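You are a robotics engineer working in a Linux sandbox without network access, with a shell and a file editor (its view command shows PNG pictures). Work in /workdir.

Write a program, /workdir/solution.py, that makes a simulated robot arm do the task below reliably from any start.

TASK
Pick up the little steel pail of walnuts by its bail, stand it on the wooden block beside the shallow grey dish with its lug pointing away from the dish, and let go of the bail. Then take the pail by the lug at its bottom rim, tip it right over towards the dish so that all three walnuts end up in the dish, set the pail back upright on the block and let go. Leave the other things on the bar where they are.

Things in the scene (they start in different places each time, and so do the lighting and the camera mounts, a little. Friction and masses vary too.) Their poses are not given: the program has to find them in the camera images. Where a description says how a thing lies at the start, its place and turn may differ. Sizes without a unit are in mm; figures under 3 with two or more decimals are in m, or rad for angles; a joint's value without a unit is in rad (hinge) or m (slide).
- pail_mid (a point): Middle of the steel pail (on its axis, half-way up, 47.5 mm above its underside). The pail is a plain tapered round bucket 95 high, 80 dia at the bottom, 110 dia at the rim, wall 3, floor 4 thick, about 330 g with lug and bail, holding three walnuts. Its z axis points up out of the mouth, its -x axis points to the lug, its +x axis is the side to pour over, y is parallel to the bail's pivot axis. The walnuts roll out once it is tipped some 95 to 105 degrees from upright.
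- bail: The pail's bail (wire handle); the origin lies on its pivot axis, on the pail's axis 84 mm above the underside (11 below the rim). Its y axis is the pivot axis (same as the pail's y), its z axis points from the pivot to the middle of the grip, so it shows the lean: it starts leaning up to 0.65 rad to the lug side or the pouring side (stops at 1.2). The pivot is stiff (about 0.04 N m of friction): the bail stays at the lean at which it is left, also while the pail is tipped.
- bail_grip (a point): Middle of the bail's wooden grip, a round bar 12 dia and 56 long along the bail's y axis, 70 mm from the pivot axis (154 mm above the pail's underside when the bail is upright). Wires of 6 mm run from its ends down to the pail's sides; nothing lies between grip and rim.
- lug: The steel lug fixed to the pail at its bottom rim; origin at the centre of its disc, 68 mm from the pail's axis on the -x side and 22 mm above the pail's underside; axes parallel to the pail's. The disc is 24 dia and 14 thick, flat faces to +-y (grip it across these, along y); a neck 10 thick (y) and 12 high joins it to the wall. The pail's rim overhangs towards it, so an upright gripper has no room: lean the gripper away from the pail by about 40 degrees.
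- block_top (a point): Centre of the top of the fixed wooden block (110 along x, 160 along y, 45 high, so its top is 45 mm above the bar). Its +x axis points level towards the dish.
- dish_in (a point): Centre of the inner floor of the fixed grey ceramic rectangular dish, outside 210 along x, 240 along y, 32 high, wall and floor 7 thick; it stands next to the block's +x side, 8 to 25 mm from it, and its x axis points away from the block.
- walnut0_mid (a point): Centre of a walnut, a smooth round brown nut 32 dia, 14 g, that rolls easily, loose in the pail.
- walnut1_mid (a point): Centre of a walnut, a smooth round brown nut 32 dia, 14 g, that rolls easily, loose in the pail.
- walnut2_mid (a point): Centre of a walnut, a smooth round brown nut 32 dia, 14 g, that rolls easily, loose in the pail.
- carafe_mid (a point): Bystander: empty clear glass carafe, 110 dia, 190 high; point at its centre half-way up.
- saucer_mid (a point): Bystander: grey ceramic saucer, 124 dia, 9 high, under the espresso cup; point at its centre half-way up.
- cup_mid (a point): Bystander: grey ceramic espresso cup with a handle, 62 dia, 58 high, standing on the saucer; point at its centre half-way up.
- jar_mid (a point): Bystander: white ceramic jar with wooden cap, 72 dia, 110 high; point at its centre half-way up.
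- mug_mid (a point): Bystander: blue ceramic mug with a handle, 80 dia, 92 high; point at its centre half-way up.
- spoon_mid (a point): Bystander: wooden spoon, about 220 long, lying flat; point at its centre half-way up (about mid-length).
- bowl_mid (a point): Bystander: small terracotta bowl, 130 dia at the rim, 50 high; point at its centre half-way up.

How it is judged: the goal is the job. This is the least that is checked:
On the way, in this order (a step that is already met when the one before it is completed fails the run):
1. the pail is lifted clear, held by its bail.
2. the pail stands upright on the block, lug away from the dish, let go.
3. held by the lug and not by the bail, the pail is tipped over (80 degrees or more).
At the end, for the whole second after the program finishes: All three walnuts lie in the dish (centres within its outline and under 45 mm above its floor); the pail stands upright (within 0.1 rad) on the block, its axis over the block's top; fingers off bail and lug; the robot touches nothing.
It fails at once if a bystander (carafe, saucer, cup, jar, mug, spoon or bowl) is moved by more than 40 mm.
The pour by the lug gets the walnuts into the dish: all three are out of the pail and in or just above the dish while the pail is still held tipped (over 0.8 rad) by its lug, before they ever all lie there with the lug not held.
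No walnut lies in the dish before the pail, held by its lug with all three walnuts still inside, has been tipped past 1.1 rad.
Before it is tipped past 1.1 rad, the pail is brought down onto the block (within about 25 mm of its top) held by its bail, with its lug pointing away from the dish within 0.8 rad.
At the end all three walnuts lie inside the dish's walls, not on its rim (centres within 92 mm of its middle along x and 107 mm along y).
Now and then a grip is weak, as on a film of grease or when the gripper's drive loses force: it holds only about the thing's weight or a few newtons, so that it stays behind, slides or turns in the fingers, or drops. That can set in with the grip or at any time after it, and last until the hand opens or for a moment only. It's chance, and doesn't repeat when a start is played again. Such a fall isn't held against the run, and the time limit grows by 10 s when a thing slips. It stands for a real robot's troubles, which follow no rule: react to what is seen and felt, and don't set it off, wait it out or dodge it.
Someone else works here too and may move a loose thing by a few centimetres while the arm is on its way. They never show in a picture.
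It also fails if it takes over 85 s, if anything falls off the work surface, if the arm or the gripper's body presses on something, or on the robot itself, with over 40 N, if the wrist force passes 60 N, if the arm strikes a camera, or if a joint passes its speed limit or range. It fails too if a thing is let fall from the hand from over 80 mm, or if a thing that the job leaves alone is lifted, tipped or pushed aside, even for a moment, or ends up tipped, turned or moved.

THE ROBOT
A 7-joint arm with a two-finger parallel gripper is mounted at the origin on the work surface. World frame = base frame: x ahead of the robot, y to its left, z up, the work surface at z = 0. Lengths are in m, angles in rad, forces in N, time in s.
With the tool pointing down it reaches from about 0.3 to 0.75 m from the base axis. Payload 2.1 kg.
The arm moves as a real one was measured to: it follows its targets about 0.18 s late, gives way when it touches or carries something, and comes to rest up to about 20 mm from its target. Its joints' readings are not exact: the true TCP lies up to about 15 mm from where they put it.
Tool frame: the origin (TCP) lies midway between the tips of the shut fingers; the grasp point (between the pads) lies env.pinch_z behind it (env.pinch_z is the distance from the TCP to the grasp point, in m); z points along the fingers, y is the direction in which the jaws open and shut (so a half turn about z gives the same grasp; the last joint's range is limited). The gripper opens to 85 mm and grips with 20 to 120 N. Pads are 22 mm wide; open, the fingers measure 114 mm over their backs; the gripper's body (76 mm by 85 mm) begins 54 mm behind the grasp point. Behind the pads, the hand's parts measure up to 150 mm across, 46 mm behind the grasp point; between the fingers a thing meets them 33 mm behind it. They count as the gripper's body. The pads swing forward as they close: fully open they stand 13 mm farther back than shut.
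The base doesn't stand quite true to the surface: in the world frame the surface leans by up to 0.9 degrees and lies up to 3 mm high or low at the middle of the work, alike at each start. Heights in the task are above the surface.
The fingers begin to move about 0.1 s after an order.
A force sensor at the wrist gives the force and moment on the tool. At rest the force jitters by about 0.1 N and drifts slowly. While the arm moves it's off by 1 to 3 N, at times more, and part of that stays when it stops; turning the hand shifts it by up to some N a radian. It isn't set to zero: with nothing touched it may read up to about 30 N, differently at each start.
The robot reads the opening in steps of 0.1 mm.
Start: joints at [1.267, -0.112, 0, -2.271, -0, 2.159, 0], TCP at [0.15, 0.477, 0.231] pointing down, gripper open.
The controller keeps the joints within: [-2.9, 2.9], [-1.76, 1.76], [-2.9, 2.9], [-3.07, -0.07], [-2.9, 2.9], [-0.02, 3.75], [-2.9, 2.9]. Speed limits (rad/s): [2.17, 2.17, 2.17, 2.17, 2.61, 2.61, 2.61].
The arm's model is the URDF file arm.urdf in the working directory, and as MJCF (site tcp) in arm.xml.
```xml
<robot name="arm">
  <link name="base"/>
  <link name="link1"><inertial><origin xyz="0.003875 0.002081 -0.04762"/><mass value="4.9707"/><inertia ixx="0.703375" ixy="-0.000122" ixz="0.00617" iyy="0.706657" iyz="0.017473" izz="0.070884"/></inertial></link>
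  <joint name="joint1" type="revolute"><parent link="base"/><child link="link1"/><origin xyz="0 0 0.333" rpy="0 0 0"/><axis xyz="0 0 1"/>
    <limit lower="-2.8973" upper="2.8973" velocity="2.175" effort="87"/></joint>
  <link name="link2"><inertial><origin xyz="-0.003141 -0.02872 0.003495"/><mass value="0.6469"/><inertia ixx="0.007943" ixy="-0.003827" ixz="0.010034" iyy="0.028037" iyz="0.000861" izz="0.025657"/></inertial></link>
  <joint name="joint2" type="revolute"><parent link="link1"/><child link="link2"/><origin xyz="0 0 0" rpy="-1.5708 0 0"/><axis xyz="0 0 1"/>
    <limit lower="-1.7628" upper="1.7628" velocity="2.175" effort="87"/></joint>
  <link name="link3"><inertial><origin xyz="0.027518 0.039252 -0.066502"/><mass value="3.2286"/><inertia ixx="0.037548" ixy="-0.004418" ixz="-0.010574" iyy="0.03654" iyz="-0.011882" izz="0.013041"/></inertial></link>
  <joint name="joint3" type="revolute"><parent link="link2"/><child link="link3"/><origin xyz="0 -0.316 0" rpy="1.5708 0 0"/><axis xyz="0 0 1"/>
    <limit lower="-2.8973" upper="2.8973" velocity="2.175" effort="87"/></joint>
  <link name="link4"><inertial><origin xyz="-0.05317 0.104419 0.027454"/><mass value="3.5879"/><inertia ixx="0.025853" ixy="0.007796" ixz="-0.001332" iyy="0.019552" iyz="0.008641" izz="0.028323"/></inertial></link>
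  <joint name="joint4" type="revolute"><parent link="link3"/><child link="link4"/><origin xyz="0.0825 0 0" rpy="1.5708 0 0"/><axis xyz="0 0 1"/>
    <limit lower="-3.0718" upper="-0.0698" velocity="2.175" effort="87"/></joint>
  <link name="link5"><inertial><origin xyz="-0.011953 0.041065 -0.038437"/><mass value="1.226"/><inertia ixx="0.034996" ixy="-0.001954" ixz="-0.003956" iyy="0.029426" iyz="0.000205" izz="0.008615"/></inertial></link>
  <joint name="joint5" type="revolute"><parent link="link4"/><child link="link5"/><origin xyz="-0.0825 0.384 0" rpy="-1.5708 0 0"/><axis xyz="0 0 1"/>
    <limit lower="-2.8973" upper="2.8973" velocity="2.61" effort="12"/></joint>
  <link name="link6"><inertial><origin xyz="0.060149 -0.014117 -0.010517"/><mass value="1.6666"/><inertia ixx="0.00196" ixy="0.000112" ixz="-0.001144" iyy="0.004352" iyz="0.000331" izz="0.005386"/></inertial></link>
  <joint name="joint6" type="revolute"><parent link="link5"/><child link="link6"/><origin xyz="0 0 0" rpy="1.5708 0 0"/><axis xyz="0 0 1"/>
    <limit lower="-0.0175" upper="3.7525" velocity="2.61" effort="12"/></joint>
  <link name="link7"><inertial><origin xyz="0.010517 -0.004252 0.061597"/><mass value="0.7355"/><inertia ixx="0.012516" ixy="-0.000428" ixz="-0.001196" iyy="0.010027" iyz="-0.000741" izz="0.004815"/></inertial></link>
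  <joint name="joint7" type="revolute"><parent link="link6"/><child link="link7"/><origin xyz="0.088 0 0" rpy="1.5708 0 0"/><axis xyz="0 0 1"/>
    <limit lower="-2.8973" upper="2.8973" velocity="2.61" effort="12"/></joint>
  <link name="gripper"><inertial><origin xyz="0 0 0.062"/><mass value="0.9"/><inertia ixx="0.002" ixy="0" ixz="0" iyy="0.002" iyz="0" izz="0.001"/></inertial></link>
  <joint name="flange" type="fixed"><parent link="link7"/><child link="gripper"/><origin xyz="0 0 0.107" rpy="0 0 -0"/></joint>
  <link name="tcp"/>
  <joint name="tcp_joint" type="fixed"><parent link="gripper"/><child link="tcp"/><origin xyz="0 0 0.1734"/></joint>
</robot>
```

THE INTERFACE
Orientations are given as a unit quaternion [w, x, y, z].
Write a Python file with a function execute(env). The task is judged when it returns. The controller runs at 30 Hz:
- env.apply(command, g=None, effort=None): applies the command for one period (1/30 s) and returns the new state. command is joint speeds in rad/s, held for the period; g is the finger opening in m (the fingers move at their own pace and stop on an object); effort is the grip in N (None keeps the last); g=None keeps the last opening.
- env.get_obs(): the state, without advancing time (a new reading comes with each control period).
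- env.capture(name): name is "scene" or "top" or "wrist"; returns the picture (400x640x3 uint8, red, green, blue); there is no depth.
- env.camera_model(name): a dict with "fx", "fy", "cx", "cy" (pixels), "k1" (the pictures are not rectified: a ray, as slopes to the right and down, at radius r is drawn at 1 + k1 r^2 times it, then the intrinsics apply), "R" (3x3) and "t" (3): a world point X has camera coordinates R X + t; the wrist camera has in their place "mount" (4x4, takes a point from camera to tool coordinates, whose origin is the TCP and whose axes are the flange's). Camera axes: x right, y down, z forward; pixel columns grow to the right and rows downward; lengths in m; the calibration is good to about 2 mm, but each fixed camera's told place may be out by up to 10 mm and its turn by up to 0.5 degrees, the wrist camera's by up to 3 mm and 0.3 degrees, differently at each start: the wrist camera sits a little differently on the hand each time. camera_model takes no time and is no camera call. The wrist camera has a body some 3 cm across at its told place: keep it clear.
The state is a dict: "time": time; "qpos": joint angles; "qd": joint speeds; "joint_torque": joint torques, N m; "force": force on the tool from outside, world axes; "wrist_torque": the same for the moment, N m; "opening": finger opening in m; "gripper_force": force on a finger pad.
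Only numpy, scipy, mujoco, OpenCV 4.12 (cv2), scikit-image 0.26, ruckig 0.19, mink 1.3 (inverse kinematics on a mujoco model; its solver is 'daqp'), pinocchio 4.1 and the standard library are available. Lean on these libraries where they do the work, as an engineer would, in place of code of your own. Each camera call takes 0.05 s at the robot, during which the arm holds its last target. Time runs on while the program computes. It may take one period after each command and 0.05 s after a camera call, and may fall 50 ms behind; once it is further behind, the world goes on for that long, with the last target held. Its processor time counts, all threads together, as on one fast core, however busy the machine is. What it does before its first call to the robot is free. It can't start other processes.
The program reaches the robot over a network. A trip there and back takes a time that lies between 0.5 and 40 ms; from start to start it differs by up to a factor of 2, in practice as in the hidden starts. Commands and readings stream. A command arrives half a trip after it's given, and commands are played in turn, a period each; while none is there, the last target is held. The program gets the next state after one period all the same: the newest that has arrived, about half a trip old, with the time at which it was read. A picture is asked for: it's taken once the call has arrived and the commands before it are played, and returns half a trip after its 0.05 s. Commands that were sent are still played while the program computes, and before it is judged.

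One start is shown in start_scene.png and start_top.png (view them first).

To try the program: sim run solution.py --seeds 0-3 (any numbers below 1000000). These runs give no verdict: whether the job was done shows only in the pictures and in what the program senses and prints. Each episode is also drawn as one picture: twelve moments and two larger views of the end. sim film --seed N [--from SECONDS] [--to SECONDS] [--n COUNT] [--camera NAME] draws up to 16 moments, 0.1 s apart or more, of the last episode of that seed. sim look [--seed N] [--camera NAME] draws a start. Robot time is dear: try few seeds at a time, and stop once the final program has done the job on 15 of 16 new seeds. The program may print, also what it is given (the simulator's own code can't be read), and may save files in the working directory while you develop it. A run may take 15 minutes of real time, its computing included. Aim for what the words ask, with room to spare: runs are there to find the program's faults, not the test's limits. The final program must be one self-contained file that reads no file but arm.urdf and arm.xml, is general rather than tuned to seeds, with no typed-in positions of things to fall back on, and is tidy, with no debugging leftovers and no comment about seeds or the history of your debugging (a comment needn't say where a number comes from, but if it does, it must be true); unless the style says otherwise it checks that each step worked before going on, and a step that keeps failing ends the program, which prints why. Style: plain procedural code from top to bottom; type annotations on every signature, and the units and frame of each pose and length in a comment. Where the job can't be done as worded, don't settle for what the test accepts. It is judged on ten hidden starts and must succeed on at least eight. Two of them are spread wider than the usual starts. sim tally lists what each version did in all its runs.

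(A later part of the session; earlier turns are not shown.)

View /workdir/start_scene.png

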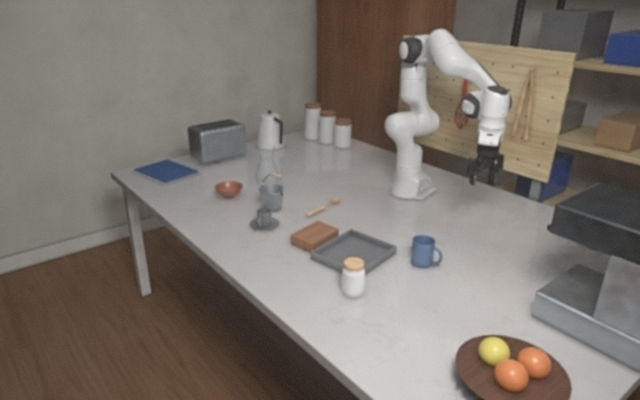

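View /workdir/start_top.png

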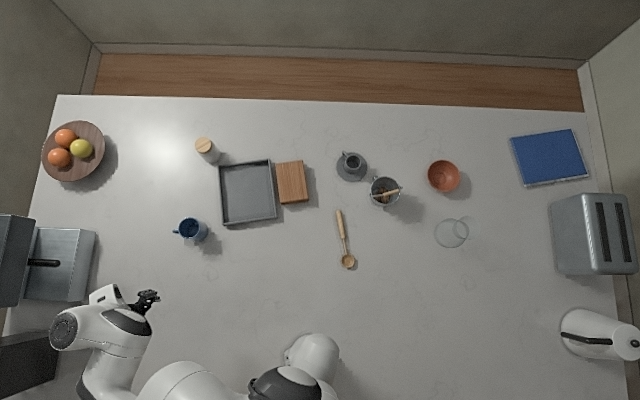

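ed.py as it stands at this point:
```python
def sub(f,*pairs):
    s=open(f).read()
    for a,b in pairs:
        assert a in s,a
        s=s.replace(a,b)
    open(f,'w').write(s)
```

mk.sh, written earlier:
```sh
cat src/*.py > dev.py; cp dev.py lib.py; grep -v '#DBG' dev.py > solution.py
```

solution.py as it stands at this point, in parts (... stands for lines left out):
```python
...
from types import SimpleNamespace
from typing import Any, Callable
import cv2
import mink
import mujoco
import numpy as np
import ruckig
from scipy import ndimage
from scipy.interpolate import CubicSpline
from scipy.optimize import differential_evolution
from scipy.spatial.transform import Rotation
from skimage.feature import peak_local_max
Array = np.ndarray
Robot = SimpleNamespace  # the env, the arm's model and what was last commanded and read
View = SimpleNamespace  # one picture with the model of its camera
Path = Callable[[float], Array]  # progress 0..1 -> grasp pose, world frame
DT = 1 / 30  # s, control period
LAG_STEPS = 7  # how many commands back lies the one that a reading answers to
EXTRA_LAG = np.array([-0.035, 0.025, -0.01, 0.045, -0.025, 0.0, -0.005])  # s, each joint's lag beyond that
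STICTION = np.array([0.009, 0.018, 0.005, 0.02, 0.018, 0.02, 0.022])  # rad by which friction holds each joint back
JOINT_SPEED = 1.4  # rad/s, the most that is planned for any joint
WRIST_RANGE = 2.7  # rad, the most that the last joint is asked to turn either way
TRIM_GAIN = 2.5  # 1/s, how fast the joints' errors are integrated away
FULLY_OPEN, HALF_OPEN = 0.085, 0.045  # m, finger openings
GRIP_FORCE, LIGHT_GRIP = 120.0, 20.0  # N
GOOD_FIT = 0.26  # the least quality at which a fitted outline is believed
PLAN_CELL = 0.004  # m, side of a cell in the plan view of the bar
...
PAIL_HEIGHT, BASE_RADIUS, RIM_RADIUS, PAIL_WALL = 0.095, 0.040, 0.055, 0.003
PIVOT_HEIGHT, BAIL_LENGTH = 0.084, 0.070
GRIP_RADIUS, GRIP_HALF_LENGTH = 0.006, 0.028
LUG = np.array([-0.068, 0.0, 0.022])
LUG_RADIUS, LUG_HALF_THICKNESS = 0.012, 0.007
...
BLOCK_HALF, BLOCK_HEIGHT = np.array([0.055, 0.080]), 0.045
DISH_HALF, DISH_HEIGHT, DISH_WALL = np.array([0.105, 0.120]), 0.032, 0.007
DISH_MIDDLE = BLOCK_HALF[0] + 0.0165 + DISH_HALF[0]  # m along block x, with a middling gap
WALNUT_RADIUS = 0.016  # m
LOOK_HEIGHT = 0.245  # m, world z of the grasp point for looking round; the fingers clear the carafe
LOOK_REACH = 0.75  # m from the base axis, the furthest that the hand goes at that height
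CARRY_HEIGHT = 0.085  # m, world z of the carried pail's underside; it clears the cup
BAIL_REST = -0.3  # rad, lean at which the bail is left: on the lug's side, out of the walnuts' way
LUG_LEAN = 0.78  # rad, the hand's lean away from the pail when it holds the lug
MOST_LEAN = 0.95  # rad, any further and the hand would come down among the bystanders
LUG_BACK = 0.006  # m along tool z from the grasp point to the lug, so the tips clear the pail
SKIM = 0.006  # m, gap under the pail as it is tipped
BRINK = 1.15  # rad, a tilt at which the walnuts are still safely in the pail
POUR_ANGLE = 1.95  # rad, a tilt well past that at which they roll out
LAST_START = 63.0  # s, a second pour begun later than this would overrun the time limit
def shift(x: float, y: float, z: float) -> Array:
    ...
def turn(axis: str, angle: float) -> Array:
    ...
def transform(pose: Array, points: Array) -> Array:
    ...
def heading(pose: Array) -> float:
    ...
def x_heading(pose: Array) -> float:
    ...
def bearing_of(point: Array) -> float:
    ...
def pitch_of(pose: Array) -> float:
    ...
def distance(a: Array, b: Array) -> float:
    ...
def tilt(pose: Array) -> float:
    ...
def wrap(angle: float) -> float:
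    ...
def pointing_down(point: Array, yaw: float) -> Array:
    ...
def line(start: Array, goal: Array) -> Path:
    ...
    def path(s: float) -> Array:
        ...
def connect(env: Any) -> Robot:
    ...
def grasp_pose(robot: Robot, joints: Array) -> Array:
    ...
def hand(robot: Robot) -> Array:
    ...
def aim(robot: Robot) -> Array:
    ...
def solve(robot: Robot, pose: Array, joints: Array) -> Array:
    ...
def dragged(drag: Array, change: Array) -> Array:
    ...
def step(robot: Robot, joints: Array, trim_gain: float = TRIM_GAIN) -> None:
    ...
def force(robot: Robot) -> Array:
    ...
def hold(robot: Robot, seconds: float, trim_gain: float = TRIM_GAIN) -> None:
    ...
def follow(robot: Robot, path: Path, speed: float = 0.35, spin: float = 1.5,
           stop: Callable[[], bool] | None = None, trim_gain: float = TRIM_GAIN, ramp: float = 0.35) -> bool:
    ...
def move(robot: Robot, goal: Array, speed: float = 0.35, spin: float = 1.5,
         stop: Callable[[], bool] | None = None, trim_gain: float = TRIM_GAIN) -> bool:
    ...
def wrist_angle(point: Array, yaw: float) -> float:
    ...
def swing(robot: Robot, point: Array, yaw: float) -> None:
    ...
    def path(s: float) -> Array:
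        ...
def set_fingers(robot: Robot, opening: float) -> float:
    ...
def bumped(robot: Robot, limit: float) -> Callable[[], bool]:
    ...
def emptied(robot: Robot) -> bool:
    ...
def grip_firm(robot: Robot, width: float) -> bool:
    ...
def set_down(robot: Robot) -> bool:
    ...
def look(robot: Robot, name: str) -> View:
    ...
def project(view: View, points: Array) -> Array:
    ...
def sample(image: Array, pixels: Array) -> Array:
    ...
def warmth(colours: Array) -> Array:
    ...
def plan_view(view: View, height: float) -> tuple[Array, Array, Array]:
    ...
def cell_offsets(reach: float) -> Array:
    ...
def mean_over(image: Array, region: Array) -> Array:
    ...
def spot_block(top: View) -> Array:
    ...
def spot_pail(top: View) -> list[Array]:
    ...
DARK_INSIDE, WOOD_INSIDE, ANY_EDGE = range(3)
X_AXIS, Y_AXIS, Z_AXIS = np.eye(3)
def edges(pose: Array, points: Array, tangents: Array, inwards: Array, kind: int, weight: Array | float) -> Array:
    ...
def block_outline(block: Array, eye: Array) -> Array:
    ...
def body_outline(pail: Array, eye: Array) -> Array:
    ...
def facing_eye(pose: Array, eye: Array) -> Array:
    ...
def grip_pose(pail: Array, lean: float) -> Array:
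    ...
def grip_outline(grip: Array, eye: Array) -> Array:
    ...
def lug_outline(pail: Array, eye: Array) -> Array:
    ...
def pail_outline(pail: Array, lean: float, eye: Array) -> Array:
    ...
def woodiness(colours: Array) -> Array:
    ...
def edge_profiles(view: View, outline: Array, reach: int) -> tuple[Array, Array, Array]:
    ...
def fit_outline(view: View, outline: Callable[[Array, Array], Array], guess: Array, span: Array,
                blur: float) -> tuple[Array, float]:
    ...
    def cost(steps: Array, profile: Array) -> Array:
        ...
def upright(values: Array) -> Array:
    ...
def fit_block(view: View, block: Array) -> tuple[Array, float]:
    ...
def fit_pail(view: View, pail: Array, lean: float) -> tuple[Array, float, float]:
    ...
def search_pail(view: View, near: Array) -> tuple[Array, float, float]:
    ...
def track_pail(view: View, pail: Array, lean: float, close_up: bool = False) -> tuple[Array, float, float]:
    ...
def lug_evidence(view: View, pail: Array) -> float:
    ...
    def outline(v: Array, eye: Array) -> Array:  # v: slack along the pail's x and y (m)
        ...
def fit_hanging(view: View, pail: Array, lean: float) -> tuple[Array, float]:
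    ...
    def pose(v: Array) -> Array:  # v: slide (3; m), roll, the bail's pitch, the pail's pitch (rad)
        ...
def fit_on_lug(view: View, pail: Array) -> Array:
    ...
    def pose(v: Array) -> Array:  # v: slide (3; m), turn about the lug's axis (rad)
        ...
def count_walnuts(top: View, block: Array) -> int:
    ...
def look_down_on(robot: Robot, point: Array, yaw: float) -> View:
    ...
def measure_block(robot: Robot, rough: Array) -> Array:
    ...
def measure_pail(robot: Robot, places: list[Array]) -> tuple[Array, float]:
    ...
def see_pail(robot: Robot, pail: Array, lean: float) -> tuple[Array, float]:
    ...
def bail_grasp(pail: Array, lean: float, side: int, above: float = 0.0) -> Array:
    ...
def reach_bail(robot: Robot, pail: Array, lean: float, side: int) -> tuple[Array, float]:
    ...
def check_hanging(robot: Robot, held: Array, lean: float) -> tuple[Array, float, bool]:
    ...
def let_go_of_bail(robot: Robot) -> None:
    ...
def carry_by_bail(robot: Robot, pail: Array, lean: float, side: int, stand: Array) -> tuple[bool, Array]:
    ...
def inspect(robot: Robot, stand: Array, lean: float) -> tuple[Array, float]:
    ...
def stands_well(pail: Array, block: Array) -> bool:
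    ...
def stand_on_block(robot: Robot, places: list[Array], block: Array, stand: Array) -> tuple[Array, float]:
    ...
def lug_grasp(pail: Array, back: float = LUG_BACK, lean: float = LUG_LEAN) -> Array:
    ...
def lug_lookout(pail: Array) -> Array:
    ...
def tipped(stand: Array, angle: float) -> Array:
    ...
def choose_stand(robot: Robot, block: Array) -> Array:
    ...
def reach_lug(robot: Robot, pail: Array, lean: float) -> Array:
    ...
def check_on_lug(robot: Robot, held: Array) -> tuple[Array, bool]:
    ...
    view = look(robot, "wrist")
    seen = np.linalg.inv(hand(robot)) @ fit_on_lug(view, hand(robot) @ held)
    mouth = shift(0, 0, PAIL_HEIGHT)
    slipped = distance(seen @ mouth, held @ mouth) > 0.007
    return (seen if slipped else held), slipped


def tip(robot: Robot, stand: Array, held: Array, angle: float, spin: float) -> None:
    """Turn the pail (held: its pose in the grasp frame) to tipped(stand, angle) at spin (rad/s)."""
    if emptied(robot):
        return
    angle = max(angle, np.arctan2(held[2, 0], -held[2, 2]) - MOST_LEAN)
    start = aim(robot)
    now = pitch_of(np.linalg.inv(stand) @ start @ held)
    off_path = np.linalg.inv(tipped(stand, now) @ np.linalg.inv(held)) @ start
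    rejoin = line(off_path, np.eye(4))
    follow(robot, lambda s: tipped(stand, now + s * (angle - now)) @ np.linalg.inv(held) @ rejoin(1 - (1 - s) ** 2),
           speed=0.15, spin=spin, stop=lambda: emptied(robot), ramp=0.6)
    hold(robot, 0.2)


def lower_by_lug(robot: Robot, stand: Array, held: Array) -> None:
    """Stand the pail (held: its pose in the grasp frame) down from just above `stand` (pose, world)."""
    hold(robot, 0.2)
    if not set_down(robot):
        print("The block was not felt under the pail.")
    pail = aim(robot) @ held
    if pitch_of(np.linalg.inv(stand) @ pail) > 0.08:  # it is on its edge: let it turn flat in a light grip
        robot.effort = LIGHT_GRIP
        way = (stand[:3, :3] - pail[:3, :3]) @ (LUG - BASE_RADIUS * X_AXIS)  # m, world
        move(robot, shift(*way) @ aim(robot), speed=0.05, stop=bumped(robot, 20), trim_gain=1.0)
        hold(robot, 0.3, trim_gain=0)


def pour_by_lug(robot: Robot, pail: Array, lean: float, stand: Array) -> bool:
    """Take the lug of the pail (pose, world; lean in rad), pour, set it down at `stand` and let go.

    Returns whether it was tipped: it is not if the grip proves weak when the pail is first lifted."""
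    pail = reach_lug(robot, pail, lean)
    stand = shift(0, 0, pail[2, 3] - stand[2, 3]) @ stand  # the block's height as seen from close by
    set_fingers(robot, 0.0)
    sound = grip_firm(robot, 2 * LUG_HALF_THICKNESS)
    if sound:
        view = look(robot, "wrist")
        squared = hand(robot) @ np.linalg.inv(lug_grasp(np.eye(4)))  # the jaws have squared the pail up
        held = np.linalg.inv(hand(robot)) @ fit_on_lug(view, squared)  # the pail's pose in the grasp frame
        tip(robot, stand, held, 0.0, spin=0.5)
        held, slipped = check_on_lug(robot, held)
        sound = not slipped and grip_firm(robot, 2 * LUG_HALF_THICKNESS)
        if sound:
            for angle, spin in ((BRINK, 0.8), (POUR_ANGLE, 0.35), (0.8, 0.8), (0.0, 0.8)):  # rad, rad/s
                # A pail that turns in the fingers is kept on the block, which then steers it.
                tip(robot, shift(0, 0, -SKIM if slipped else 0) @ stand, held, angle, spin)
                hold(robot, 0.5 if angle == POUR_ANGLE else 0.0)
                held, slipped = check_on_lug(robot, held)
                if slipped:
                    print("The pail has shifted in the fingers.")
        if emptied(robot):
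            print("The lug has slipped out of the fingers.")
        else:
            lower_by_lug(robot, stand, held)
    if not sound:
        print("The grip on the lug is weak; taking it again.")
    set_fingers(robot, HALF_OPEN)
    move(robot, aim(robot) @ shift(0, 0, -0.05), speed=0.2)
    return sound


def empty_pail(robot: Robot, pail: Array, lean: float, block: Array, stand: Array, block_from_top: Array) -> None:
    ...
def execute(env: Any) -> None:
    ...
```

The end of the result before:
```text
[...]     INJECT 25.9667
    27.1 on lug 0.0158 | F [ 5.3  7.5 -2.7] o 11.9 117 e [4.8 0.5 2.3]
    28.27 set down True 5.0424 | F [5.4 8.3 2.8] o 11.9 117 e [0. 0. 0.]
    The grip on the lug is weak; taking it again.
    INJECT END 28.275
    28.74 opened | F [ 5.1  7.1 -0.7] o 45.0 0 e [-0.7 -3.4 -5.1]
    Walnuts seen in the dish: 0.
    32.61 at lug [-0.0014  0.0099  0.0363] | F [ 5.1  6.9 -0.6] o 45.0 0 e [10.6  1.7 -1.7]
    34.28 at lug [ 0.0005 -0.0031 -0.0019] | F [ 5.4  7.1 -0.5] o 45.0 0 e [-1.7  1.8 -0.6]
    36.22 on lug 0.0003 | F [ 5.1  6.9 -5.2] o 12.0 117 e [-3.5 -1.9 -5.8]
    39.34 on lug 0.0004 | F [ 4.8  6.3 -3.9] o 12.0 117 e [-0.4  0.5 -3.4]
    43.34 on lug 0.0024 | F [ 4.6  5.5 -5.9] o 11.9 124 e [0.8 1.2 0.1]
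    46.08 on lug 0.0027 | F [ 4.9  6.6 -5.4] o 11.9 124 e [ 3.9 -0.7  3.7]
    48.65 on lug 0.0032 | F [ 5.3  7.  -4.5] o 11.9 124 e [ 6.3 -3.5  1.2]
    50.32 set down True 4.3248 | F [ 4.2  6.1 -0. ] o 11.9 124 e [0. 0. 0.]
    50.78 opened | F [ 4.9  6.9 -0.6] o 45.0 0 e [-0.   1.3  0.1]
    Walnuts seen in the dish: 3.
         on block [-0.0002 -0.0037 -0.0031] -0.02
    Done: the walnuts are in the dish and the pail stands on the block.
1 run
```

```bash
cd /workdir; python - <<'E'
from ed import sub
sub('src/e_task.py',("    pail = aim(robot) @ held\n","    held, _ = check_on_lug(robot, held)\n    pail = aim(robot) @ held\n"),("stop=bumped(robot, 20), trim_gain=1.0","stop=bumped(robot, 10), trim_gain=1.0"),
("""angle: float, spin: float) -> None:""","angle: float, spin: float, loose: bool = False) -> None:"),
("""at spin (rad/s).\"\"\"
    if emptied(robot):
        return
""","""at spin (rad/s).

    A pail that is loose in the fingers is kept lower, with the arm yielding, so that the block steers it.\"\"\"
    if emptied(robot):
        return
    stand, gain = (shift(0, 0, -SKIM / 2) @ stand, 1.0) if loose else (stand, TRIM_GAIN)
"""),("ramp=0.6)\n    hold(robot, 0.2)","trim_gain=gain, ramp=0.6)\n    hold(robot, 0.7 if angle == POUR_ANGLE else 0.2, gain)"),
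("""                # A pail that turns in the fingers is kept on the block, which then steers it.
                tip(robot, shift(0, 0, -SKIM if slipped else 0) @ stand, held, angle, spin)
                hold(robot, 0.5 if angle == POUR_ANGLE else 0.0)
""","                tip(robot, stand, held, angle, spin, loose=slipped)\n"))
E
sh mk.sh; sed -n '1,65p;/--- finding things/,$p' solution.py; awk 'length>120{print FILENAME": "FNR": "$0}' solution.py; wc -l solution.py
```

```text
"""Stand a pail of walnuts on a block by its bail, then pour it into a dish by its lug.

Units: m, rad, s, N. A pose is a 4x4 matrix that takes points from a thing's own frame to the
world (robot base) frame, unless its comment names other frames.
  tool frame:  origin at the TCP, z along the fingers, y across the jaws, wrist camera on the -x side
  grasp frame: the tool frame moved back to the point between the pads; all motions command this one
  pail frame:  origin in the middle of the underside, z out of the mouth, -x to the lug
  block frame: origin in the middle of the top, z up, +x to the dish
"""
from types import SimpleNamespace
from typing import Any, Callable

import cv2
import mink
import mujoco
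import numpy as np
import ruckig
from scipy import ndimage
from scipy.interpolate import CubicSpline
from scipy.optimize import differential_evolution
from scipy.spatial.transform import Rotation
from skimage.feature import peak_local_max

Array = np.ndarray
Robot = SimpleNamespace  # the env, the arm's model and what was last commanded and read
View = SimpleNamespace  # one picture with the model of its camera
Path = Callable[[float], Array]  # progress 0..1 -> grasp pose, world frame

DT = 1 / 30  # s, control period
LAG_STEPS = 7  # how many commands back lies the one that a reading answers to
EXTRA_LAG = np.array([-0.035, 0.025, -0.01, 0.045, -0.025, 0.0, -0.005])  # s, each joint's lag beyond that
STICTION = np.array([0.009, 0.018, 0.005, 0.02, 0.018, 0.02, 0.022])  # rad by which friction holds each joint back
JOINT_SPEED = 1.4  # rad/s, the most that is planned for any joint
WRIST_RANGE = 2.7  # rad, the most that the last joint is asked to turn either way
TRIM_GAIN = 2.5  # 1/s, how fast the joints' errors are integrated away
FULLY_OPEN, HALF_OPEN = 0.085, 0.045  # m, finger openings
GRIP_FORCE, LIGHT_GRIP = 120.0, 20.0  # N
GOOD_FIT = 0.26  # the least quality at which a fitted outline is believed
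PLAN_CELL = 0.004  # m, side of a cell in the plan view of the bar

# Pail sizes: m, pail frame.
PAIL_HEIGHT, BASE_RADIUS, RIM_RADIUS, PAIL_WALL = 0.095, 0.040, 0.055, 0.003
PIVOT_HEIGHT, BAIL_LENGTH = 0.084, 0.070
GRIP_RADIUS, GRIP_HALF_LENGTH = 0.006, 0.028
LUG = np.array([-0.068, 0.0, 0.022])
LUG_RADIUS, LUG_HALF_THICKNESS = 0.012, 0.007
# Block and dish sizes: m, along the block frame's axes.
BLOCK_HALF, BLOCK_HEIGHT = np.array([0.055, 0.080]), 0.045
DISH_HALF, DISH_HEIGHT, DISH_WALL = np.array([0.105, 0.120]), 0.032, 0.007
DISH_MIDDLE = BLOCK_HALF[0] + 0.0165 + DISH_HALF[0]  # m along block x, with a middling gap
WALNUT_RADIUS = 0.016  # m

LOOK_HEIGHT = 0.245  # m, world z of the grasp point for looking round; the fingers clear the carafe
LOOK_REACH = 0.75  # m from the base axis, the furthest that the hand goes at that height
CARRY_HEIGHT = 0.085  # m, world z of the carried pail's underside; it clears the cup
BAIL_REST = -0.3  # rad, lean at which the bail is left: on the lug's side, out of the walnuts' way
LUG_LEAN = 0.78  # rad, the hand's lean away from the pail when it holds the lug
MOST_LEAN = 0.95  # rad, any further and the hand would come down among the bystanders
LUG_BACK = 0.006  # m along tool z from the grasp point to the lug, so the tips clear the pail
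SKIM = 0.006  # m, gap under the pail as it is tipped
BRINK = 1.15  # rad, a tilt at which the walnuts are still safely in the pail
POUR_ANGLE = 1.95  # rad, a tilt well past that at which they roll out
LAST_START = 63.0  # s, a second pour begun later than this would overrun the time limit


# ---------------------------------------------------------------- finding things

def look_down_on(robot: Robot, point: Array, yaw: float) -> View:
    """Wrist picture from above the point (m, world), with tool x heading at yaw (rad)."""
    spot = point[:2] + 0.06 * np.array([np.cos(yaw), np.sin(yaw)])  # m, world; the camera is then nearly above
    swing(robot, np.array([*spot * min(1, LOOK_REACH / np.linalg.norm(spot)), LOOK_HEIGHT]), yaw)
    hold(robot, 0.35)
    return look(robot, "wrist")


def measure_block(robot: Robot, rough: Array) -> Array:
    """The block's pose (world) as the wrist camera sees it, starting from a rough one."""
    for _ in range(2):
        block, quality = fit_block(look_down_on(robot, rough[:3, 3], bearing_of(rough[:3, 3])), rough)
        if quality > GOOD_FIT:
            return block
    raise RuntimeError("the wrist camera cannot make out the block")


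def measure_pail(robot: Robot, places: list[Array]) -> tuple[Array, float]:
    """Pose (world) and bail lean (rad) of the pail standing near one of the places (m, world)."""
    for place in places:
        pail, lean, quality = search_pail(look_down_on(robot, place, bearing_of(place)), place)
        if quality < GOOD_FIT + 0.1:
            continue
        # The rim hides the lug from above, so look down each of the two sides where it may be.
        yaw = bearing_of(place) + wrap(2 * (heading(pail) - np.pi / 2 - bearing_of(place))) / 2
        sides = np.zeros(2)
        for offset in (0.09, 0.14):  # m from the pail's axis
            for side in range(2):
                pail, lean = pail @ turn("z", np.pi), -lean
                view = look_down_on(robot, transform(pail, -offset * X_AXIS), yaw)
                pail, lean, _ = track_pail(view, pail, lean)
                sides[side] += lug_evidence(view, pail)
            if sides.max() > 1.5 * sides.min() + 0.15:
                break
        if sides.max() > 0.15:
            return (pail, lean) if sides[1] > sides[0] else (pail @ turn("z", np.pi), -lean)
    raise RuntimeError("no upright pail with a lug is to be seen")


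def see_pail(robot: Robot, pail: Array, lean: float) -> tuple[Array, float]:
    """Let the arm settle, then measure the standing pail's pose (world) and lean (rad) afresh."""
    for _ in range(2):
        hold(robot, 0.4)
        seen, seen_lean, quality = track_pail(look(robot, "wrist"), pail, lean)
        if quality > GOOD_FIT:
            return seen, seen_lean
    raise RuntimeError("the pail is not standing upright where it should be")


# ---------------------------------------------------------------- by the bail

def bail_grasp(pail: Array, lean: float, side: int, above: float = 0.0) -> Array:
    """Grasp pose (world), `above` (m) the one that has the wooden grip deep between the pads.

    The wrist camera is on the pail's +y side (side = 1) or its -y side (side = -1)."""
    return pointing_down(grip_pose(pail, lean)[:3, 3] + (above - 0.003) * Z_AXIS, heading(pail) - side * np.pi / 2)


def reach_bail(robot: Robot, pail: Array, lean: float, side: int) -> tuple[Array, float]:
    """Bring the open fingers round the wooden grip; returns the pail's pose (world) and lean (rad)."""
    robot.opening = HALF_OPEN
    for _ in range(3):
        hover = bail_grasp(pail, lean, side, above=0.06)
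        swing(robot, np.array([*hover[:2, 3], max(hover[2, 3], LOOK_HEIGHT - 0.015)]), x_heading(hover))
        pail, lean = see_pail(robot, pail, lean)
        if distance(hover, bail_grasp(pail, lean, side, above=0.06)) > 0.015:
            continue
        if move(robot, bail_grasp(pail, lean, side), speed=0.12, stop=bumped(robot, 10)):
            pail, lean = see_pail(robot, pail, lean)
            if distance(hand(robot), bail_grasp(pail, lean, side)) < 0.012:
                return pail, lean
        move(robot, shift(0, 0, 0.05) @ aim(robot))
    raise RuntimeError("cannot get the fingers round the bail")


def check_hanging(robot: Robot, held: Array, lean: float) -> tuple[Array, float, bool]:
    """The carried pail's pose (grasp frame) and lean (rad), and whether they have left those given."""
    hold(robot, 0.3)
    view = look(robot, "wrist")
    expected = hand(robot) @ held
    seen, seen_lean = fit_hanging(view, expected, lean)
    mouth = shift(0, 0, PAIL_HEIGHT)
    if distance(seen @ mouth, expected @ mouth) < 0.012:
        return held, lean, False
    return np.linalg.inv(hand(robot)) @ seen, seen_lean, True


def let_go_of_bail(robot: Robot) -> None:
    """Open the fingers and draw them back from the bail."""
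    set_fingers(robot, HALF_OPEN)
    move(robot, shift(0, 0, 0.012) @ aim(robot) @ shift(0, 0, -0.05))


def carry_by_bail(robot: Robot, pail: Array, lean: float, side: int, stand: Array) -> tuple[bool, Array]:
    """Carry the pail (pose, world; lean in rad) to the pose `stand` (world), and leave the fingers shut.

    Returns whether that worked and where (m, world) the pail's underside was when last held."""
    pail, lean = reach_bail(robot, pail, lean, side)
    set_fingers(robot, 0.0)
    if not grip_firm(robot, 2 * GRIP_RADIUS):
        return False, pail[:3, 3]
    held = np.linalg.inv(hand(robot)) @ pail  # the pail's pose in the grasp frame
    held = shift(0, -grip_pose(held, lean)[1, 3], 0) @ held  # the jaws have centred the grip
    lift = CARRY_HEIGHT - pail[2, 3]
    if not move(robot, shift(0, 0, lift) @ aim(robot), speed=0.12, stop=lambda: emptied(robot)):
        return False, pail[:3, 3]
    if check_hanging(robot, held, lean)[2] or not grip_firm(robot, 2 * GRIP_RADIUS):
        if not emptied(robot) and move(robot, shift(0, 0, 0.025 - lift) @ aim(robot), 0.12, stop=lambda: emptied(robot)):
            set_down(robot)
        return False, pail[:3, 3]

    # Cross over first and turn the pail afterwards, low over the block, where the lug has room.
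    start, goal = aim(robot), stand @ np.linalg.inv(held)
    yaw = bearing_of(stand[:3, 3]) - np.clip(wrist_angle(start[:3, 3], x_heading(start)), -2.6, 2.6)
    over = pointing_down(np.array([*stand[:2, 3], start[2, 3]]), yaw) @ shift(-held[0, 3], -held[1, 3], 0)
    if not move(robot, over, speed=0.3, stop=lambda: emptied(robot)):
        return False, (hand(robot) @ held)[:3, 3]
    twist = wrist_angle(over[:3, 3], yaw) - wrist_angle(over[:3, 3], x_heading(goal))
    drop = goal[2, 3] + 0.02 - over[2, 3]
    follow(robot, lambda s: shift(0, 0, s * drop) @ stand @ turn("z", s * twist) @ np.linalg.inv(stand) @ over,
           stop=lambda: emptied(robot))
    held, lean, slipped = check_hanging(robot, held, lean)
    if emptied(robot):
        return False, stand[:3, 3]

    hanging = aim(robot) @ held
    clearance = 0.012 + BASE_RADIUS * np.sin(tilt(hanging))  # m, under the middle of the pail
    move(robot, shift(*stand[:3, 3] + clearance * Z_AXIS - hanging[:3, 3]) @ aim(robot), speed=0.1)
    hold(robot, 0.3)
    if not set_down(robot) or emptied(robot):
        return False, stand[:3, 3]
    if slipped:  # it hangs askew and has landed on its edge: lead it upright
        lean += pitch_of(np.linalg.inv(stand) @ hanging)
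        move(robot, bail_grasp(stand, lean, side), speed=0.06, trim_gain=0)
        held = np.linalg.inv(aim(robot)) @ stand
    if side == 1 and lean > BAIL_REST + 0.1:
        start = aim(robot)
        pivot = start @ held @ shift(0, 0, PIVOT_HEIGHT)
        follow(robot, lambda s: pivot @ shift(0, 0, -0.002 * s) @ turn("y", s * (BAIL_REST - lean))
               @ np.linalg.inv(pivot) @ start, spin=0.7, stop=bumped(robot, 20), ramp=0.5)
    return True, stand[:3, 3]


def inspect(robot: Robot, stand: Array, lean: float) -> tuple[Array, float]:
    """Look from the lug's side at the pail near `stand` (pose, world); returns its pose and lean (rad)."""
    move(robot, lug_lookout(stand))
    return see_pail(robot, stand, lean)


def stands_well(pail: Array, block: Array) -> bool:
    """Whether the pail is well on the block with its lug away from the dish (poses, world)."""
    on_block = np.linalg.inv(block) @ pail
    return bool(np.all(np.abs(on_block[:3, 3]) < [0.025, 0.045, 0.02]) and abs(heading(on_block)) < 0.45)


def stand_on_block(robot: Robot, places: list[Array], block: Array, stand: Array) -> tuple[Array, float]:
    """Fetch the pail from one of the places (m, world) to `stand`; returns its pose (world) and lean (rad)."""
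    pail, lean = measure_pail(robot, places)
    for _ in range(4):
        side, goal = 1, stand
        grasp = bail_grasp(pail, lean, side)
        if abs(wrist_angle(grasp[:3, 3], x_heading(grasp))) > WRIST_RANGE:
            # Take the bail from the other side, turn it as far as the wrist goes, and finish with a second grip.
            wrist = wrist_angle(stand[:3, 3], heading(stand) + np.pi / 2)
            side, goal = -1, stand @ turn("z", wrist - np.clip(wrist, 0.05 - WRIST_RANGE, WRIST_RANGE - 0.05))
        carried, place = carry_by_bail(robot, pail, lean, side, goal)
        let_go_of_bail(robot)
        if carried and side == -1:
            pail = goal
        elif carried:
            pail, lean = inspect(robot, stand, min(lean, BAIL_REST))
            if lug_evidence(look(robot, "wrist"), pail) < 0.15:
                pail, lean = pail @ turn("z", np.pi), -lean
            if stands_well(pail, block) and lean < 0.15:
                return pail, lean
            print("The pail or its bail is out of place on the block; taking the bail again.")
            move(robot, pointing_down(aim(robot)[:3, 3] + 0.05 * Z_AXIS, x_heading(aim(robot))))
        else:
            print("The bail slipped; taking it again.")
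            if np.linalg.norm(place - pail[:3, 3]) > 0.01:
                pail, lean = measure_pail(robot, [np.array([*place[:2], z]) for z in (0.0, block[2, 3])])
    raise RuntimeError("cannot stand the pail on the block by its bail")


# ---------------------------------------------------------------- by the lug

def lug_grasp(pail: Array, back: float = LUG_BACK, lean: float = LUG_LEAN) -> Array:
    """Grasp pose (world) pointing at the lug from `back` (m) away, leaning (rad) away from the pail."""
    return pail @ shift(*LUG) @ turn("y", np.pi - lean) @ shift(0, 0, -back)


def lug_lookout(pail: Array) -> Array:
    """Grasp pose (world) from which the wrist camera sees the whole pail and its lug."""
    return lug_grasp(pail, back=0.16, lean=0.6)


def tipped(stand: Array, angle: float) -> Array:
    """Pose (world) of the pail tipped by angle (rad) over the dish-side edge of its base at `stand`.

    It skims the block and the dish: the walnuts have little way to fall, and so has a slipping pail."""
    slope = max(angle - np.arctan2(PAIL_HEIGHT, RIM_RADIUS - BASE_RADIUS), 0)  # rad, of the lower wall
    edge = np.interp(angle, [0, 0.6], [BASE_RADIUS, BASE_RADIUS - 0.006])  # m along x, where the base's edge is
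    to_edge = BLOCK_HALF[0] - edge  # m, from the base's edge to the block's
    to_dish = to_edge + 0.025 + DISH_WALL  # m, on to the inside of the dish's wall at the widest gap
    rise = max(to_edge * np.tan(slope), to_dish * np.tan(slope) + DISH_HEIGHT - BLOCK_HEIGHT,
               PAIL_HEIGHT * np.sin(slope) + DISH_WALL - BLOCK_HEIGHT)
    clearance = np.interp(angle, [0, 0.4], [0.014, SKIM])  # m
    return stand @ shift(edge, 0, clearance + rise) @ turn("y", angle) @ shift(-BASE_RADIUS, 0, 0)


def choose_stand(robot: Robot, block: Array) -> Array:
    """Pose (world) for the pail on the block: as square and central as the arm's reach allows."""
    inward = -np.sign(block[:3, 1] @ block[:3, 3])
    options = []
    for offset, yaw in ((0, 0), (0.02, 0), (0.02, 0.15), (0.02, -0.15), (0.03, 0.3), (0.03, -0.3)):  # m, rad
        stand = block @ shift(0, inward * offset, 0) @ turn("z", yaw)
        poses = [line(aim(robot), lug_lookout(stand))(s) for s in np.linspace(0.2, 1, 5)] + [lug_grasp(stand, 0.05)]
        poses += [lug_grasp(tipped(stand, angle)) for angle in np.linspace(0, POUR_ANGLE, 10)]
        joints = [robot.wanted[-1]]
        try:
            for pose in poses:
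                joints.append(solve(robot, pose, joints[-1]))
        except RuntimeError:
            continue
        options.append((max(q[3] for q in joints), stand))
        if options[-1][0] < -0.9:  # rad, the elbow stays well bent
            break
    if not options:
        raise RuntimeError("the block is too far away for the arm to pour from")
    return min(options, key=lambda option: option[0])[1]


def reach_lug(robot: Robot, pail: Array, lean: float) -> Array:
    """Bring the open fingers round the lug; returns the pail's pose (world). The bail's lean is in rad."""
    for _ in range(3):
        for back, speed in ((0.05, 0.3), (LUG_BACK, 0.08)):  # m, m/s
            arrived = move(robot, lug_grasp(pail, back), speed, stop=bumped(robot, 12))
            hold(robot, 0.45)
            seen, _, quality = track_pail(look(robot, "wrist"), pail, lean, close_up=True)
            if not arrived or quality < GOOD_FIT or distance(lug_grasp(seen), lug_grasp(pail)) > 0.013:
                break
            pail = seen
        else:
            return pail
        move(robot, lug_lookout(pail))
        pail, lean = see_pail(robot, pail, lean)
    raise RuntimeError("cannot get the fingers round the lug")


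def check_on_lug(robot: Robot, held: Array) -> tuple[Array, bool]:
    """The pose (grasp frame) of the pail held by its lug, and whether it has slipped from `held`."""
    view = look(robot, "wrist")
    seen = np.linalg.inv(hand(robot)) @ fit_on_lug(view, hand(robot) @ held)
    mouth = shift(0, 0, PAIL_HEIGHT)
    slipped = distance(seen @ mouth, held @ mouth) > 0.007
    return (seen if slipped else held), slipped


def tip(robot: Robot, stand: Array, held: Array, angle: float, spin: float, loose: bool = False) -> None:
    """Turn the pail (held: its pose in the grasp frame) to tipped(stand, angle) at spin (rad/s).

    A pail that is loose in the fingers is kept lower, with the arm yielding, so that the block steers it."""
    if emptied(robot):
        return
    stand, gain = (shift(0, 0, -SKIM / 2) @ stand, 1.0) if loose else (stand, TRIM_GAIN)
    angle = max(angle, np.arctan2(held[2, 0], -held[2, 2]) - MOST_LEAN)
    start = aim(robot)
    now = pitch_of(np.linalg.inv(stand) @ start @ held)
    off_path = np.linalg.inv(tipped(stand, now) @ np.linalg.inv(held)) @ start
    rejoin = line(off_path, np.eye(4))
    follow(robot, lambda s: tipped(stand, now + s * (angle - now)) @ np.linalg.inv(held) @ rejoin(1 - (1 - s) ** 2),
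           speed=0.15, spin=spin, stop=lambda: emptied(robot), trim_gain=gain, ramp=0.6)
    hold(robot, 0.7 if angle == POUR_ANGLE else 0.2, gain)


def lower_by_lug(robot: Robot, stand: Array, held: Array) -> None:
    """Stand the pail (held: its pose in the grasp frame) down from just above `stand` (pose, world)."""
    hold(robot, 0.2)
    if not set_down(robot):
        print("The block was not felt under the pail.")
    held, _ = check_on_lug(robot, held)
    pail = aim(robot) @ held
    if pitch_of(np.linalg.inv(stand) @ pail) > 0.08:  # it is on its edge: let it turn flat in a light grip
        robot.effort = LIGHT_GRIP
        way = (stand[:3, :3] - pail[:3, :3]) @ (LUG - BASE_RADIUS * X_AXIS)  # m, world
        move(robot, shift(*way) @ aim(robot), speed=0.05, stop=bumped(robot, 10), trim_gain=1.0)
        hold(robot, 0.3, trim_gain=0)


def pour_by_lug(robot: Robot, pail: Array, lean: float, stand: Array) -> bool:
    """Take the lug of the pail (pose, world; lean in rad), pour, set it down at `stand` and let go.

    Returns whether it was tipped: it is not if the grip proves weak when the pail is first lifted."""
    pail = reach_lug(robot, pail, lean)
    stand = shift(0, 0, pail[2, 3] - stand[2, 3]) @ stand  # the block's height as seen from close by
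    set_fingers(robot, 0.0)
    sound = grip_firm(robot, 2 * LUG_HALF_THICKNESS)
    if sound:
        view = look(robot, "wrist")
        squared = hand(robot) @ np.linalg.inv(lug_grasp(np.eye(4)))  # the jaws have squared the pail up
        held = np.linalg.inv(hand(robot)) @ fit_on_lug(view, squared)  # the pail's pose in the grasp frame
        tip(robot, stand, held, 0.0, spin=0.5)
        held, slipped = check_on_lug(robot, held)
        sound = not slipped and grip_firm(robot, 2 * LUG_HALF_THICKNESS)
        if sound:
            for angle, spin in ((BRINK, 0.8), (POUR_ANGLE, 0.35), (0.8, 0.8), (0.0, 0.8)):  # rad, rad/s
                tip(robot, stand, held, angle, spin, loose=slipped)
                held, slipped = check_on_lug(robot, held)
                if slipped:
                    print("The pail has shifted in the fingers.")
        if emptied(robot):
            print("The lug has slipped out of the fingers.")
        else:
            lower_by_lug(robot, stand, held)
    if not sound:
        print("The grip on the lug is weak; taking it again.")
    set_fingers(robot, HALF_OPEN)
    move(robot, aim(robot) @ shift(0, 0, -0.05), speed=0.2)
    return sound


def empty_pail(robot: Robot, pail: Array, lean: float, block: Array, stand: Array, block_from_top: Array) -> None:
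    """Pour until the walnuts lie in the dish and the pail stands on the block (poses, world; lean in rad)."""
    for _ in range(4):
        poured = pour_by_lug(robot, pail, lean, stand)
        pail, lean = inspect(robot, stand, lean)
        walnuts = count_walnuts(look(robot, "top"), block_from_top)
        print(f"Walnuts seen in the dish: {walnuts}.")
        if walnuts >= 3 and stands_well(pail, block):
            return
        if poured and robot.state["time"] > LAST_START:
            raise RuntimeError("the result does not look right and there is no time to pour again")
    raise RuntimeError("cannot get all the walnuts into the dish and the pail back on the block")


def execute(env: Any) -> None:
    """Do the whole job, or stop and say why not."""
    robot = connect(env)
    try:
        top = look(robot, "top")
        block_from_top, _ = fit_block(top, spot_block(top))
        places = spot_pail(top)
        block = measure_block(robot, block_from_top)
        stand = choose_stand(robot, block)
        pail, lean = stand_on_block(robot, places, block, stand)
        empty_pail(robot, pail, lean, block, stand, block_from_top)
        print("Done: the walnuts are in the dish and the pail stands on the block.")
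    except RuntimeError as reason:
        print(f"Stopped: {reason}.")
solution.py: 488:         rows.append(edges(grip, points, X_AXIS, -side * Y_AXIS, WOOD_INSIDE, np.array([face_shows, not face_shows]) * 3))
solution.py: 534:     shown = (sample(view.clear, probes) > 0.99) & np.all((probes > 1) & (probes < np.array(view.clear.shape[::-1]) - 2), -1)
solution.py: 796:         if not emptied(robot) and move(robot, shift(0, 0, 0.025 - lift) @ aim(robot), 0.12, stop=lambda: emptied(robot)):
1037 solution.py
```

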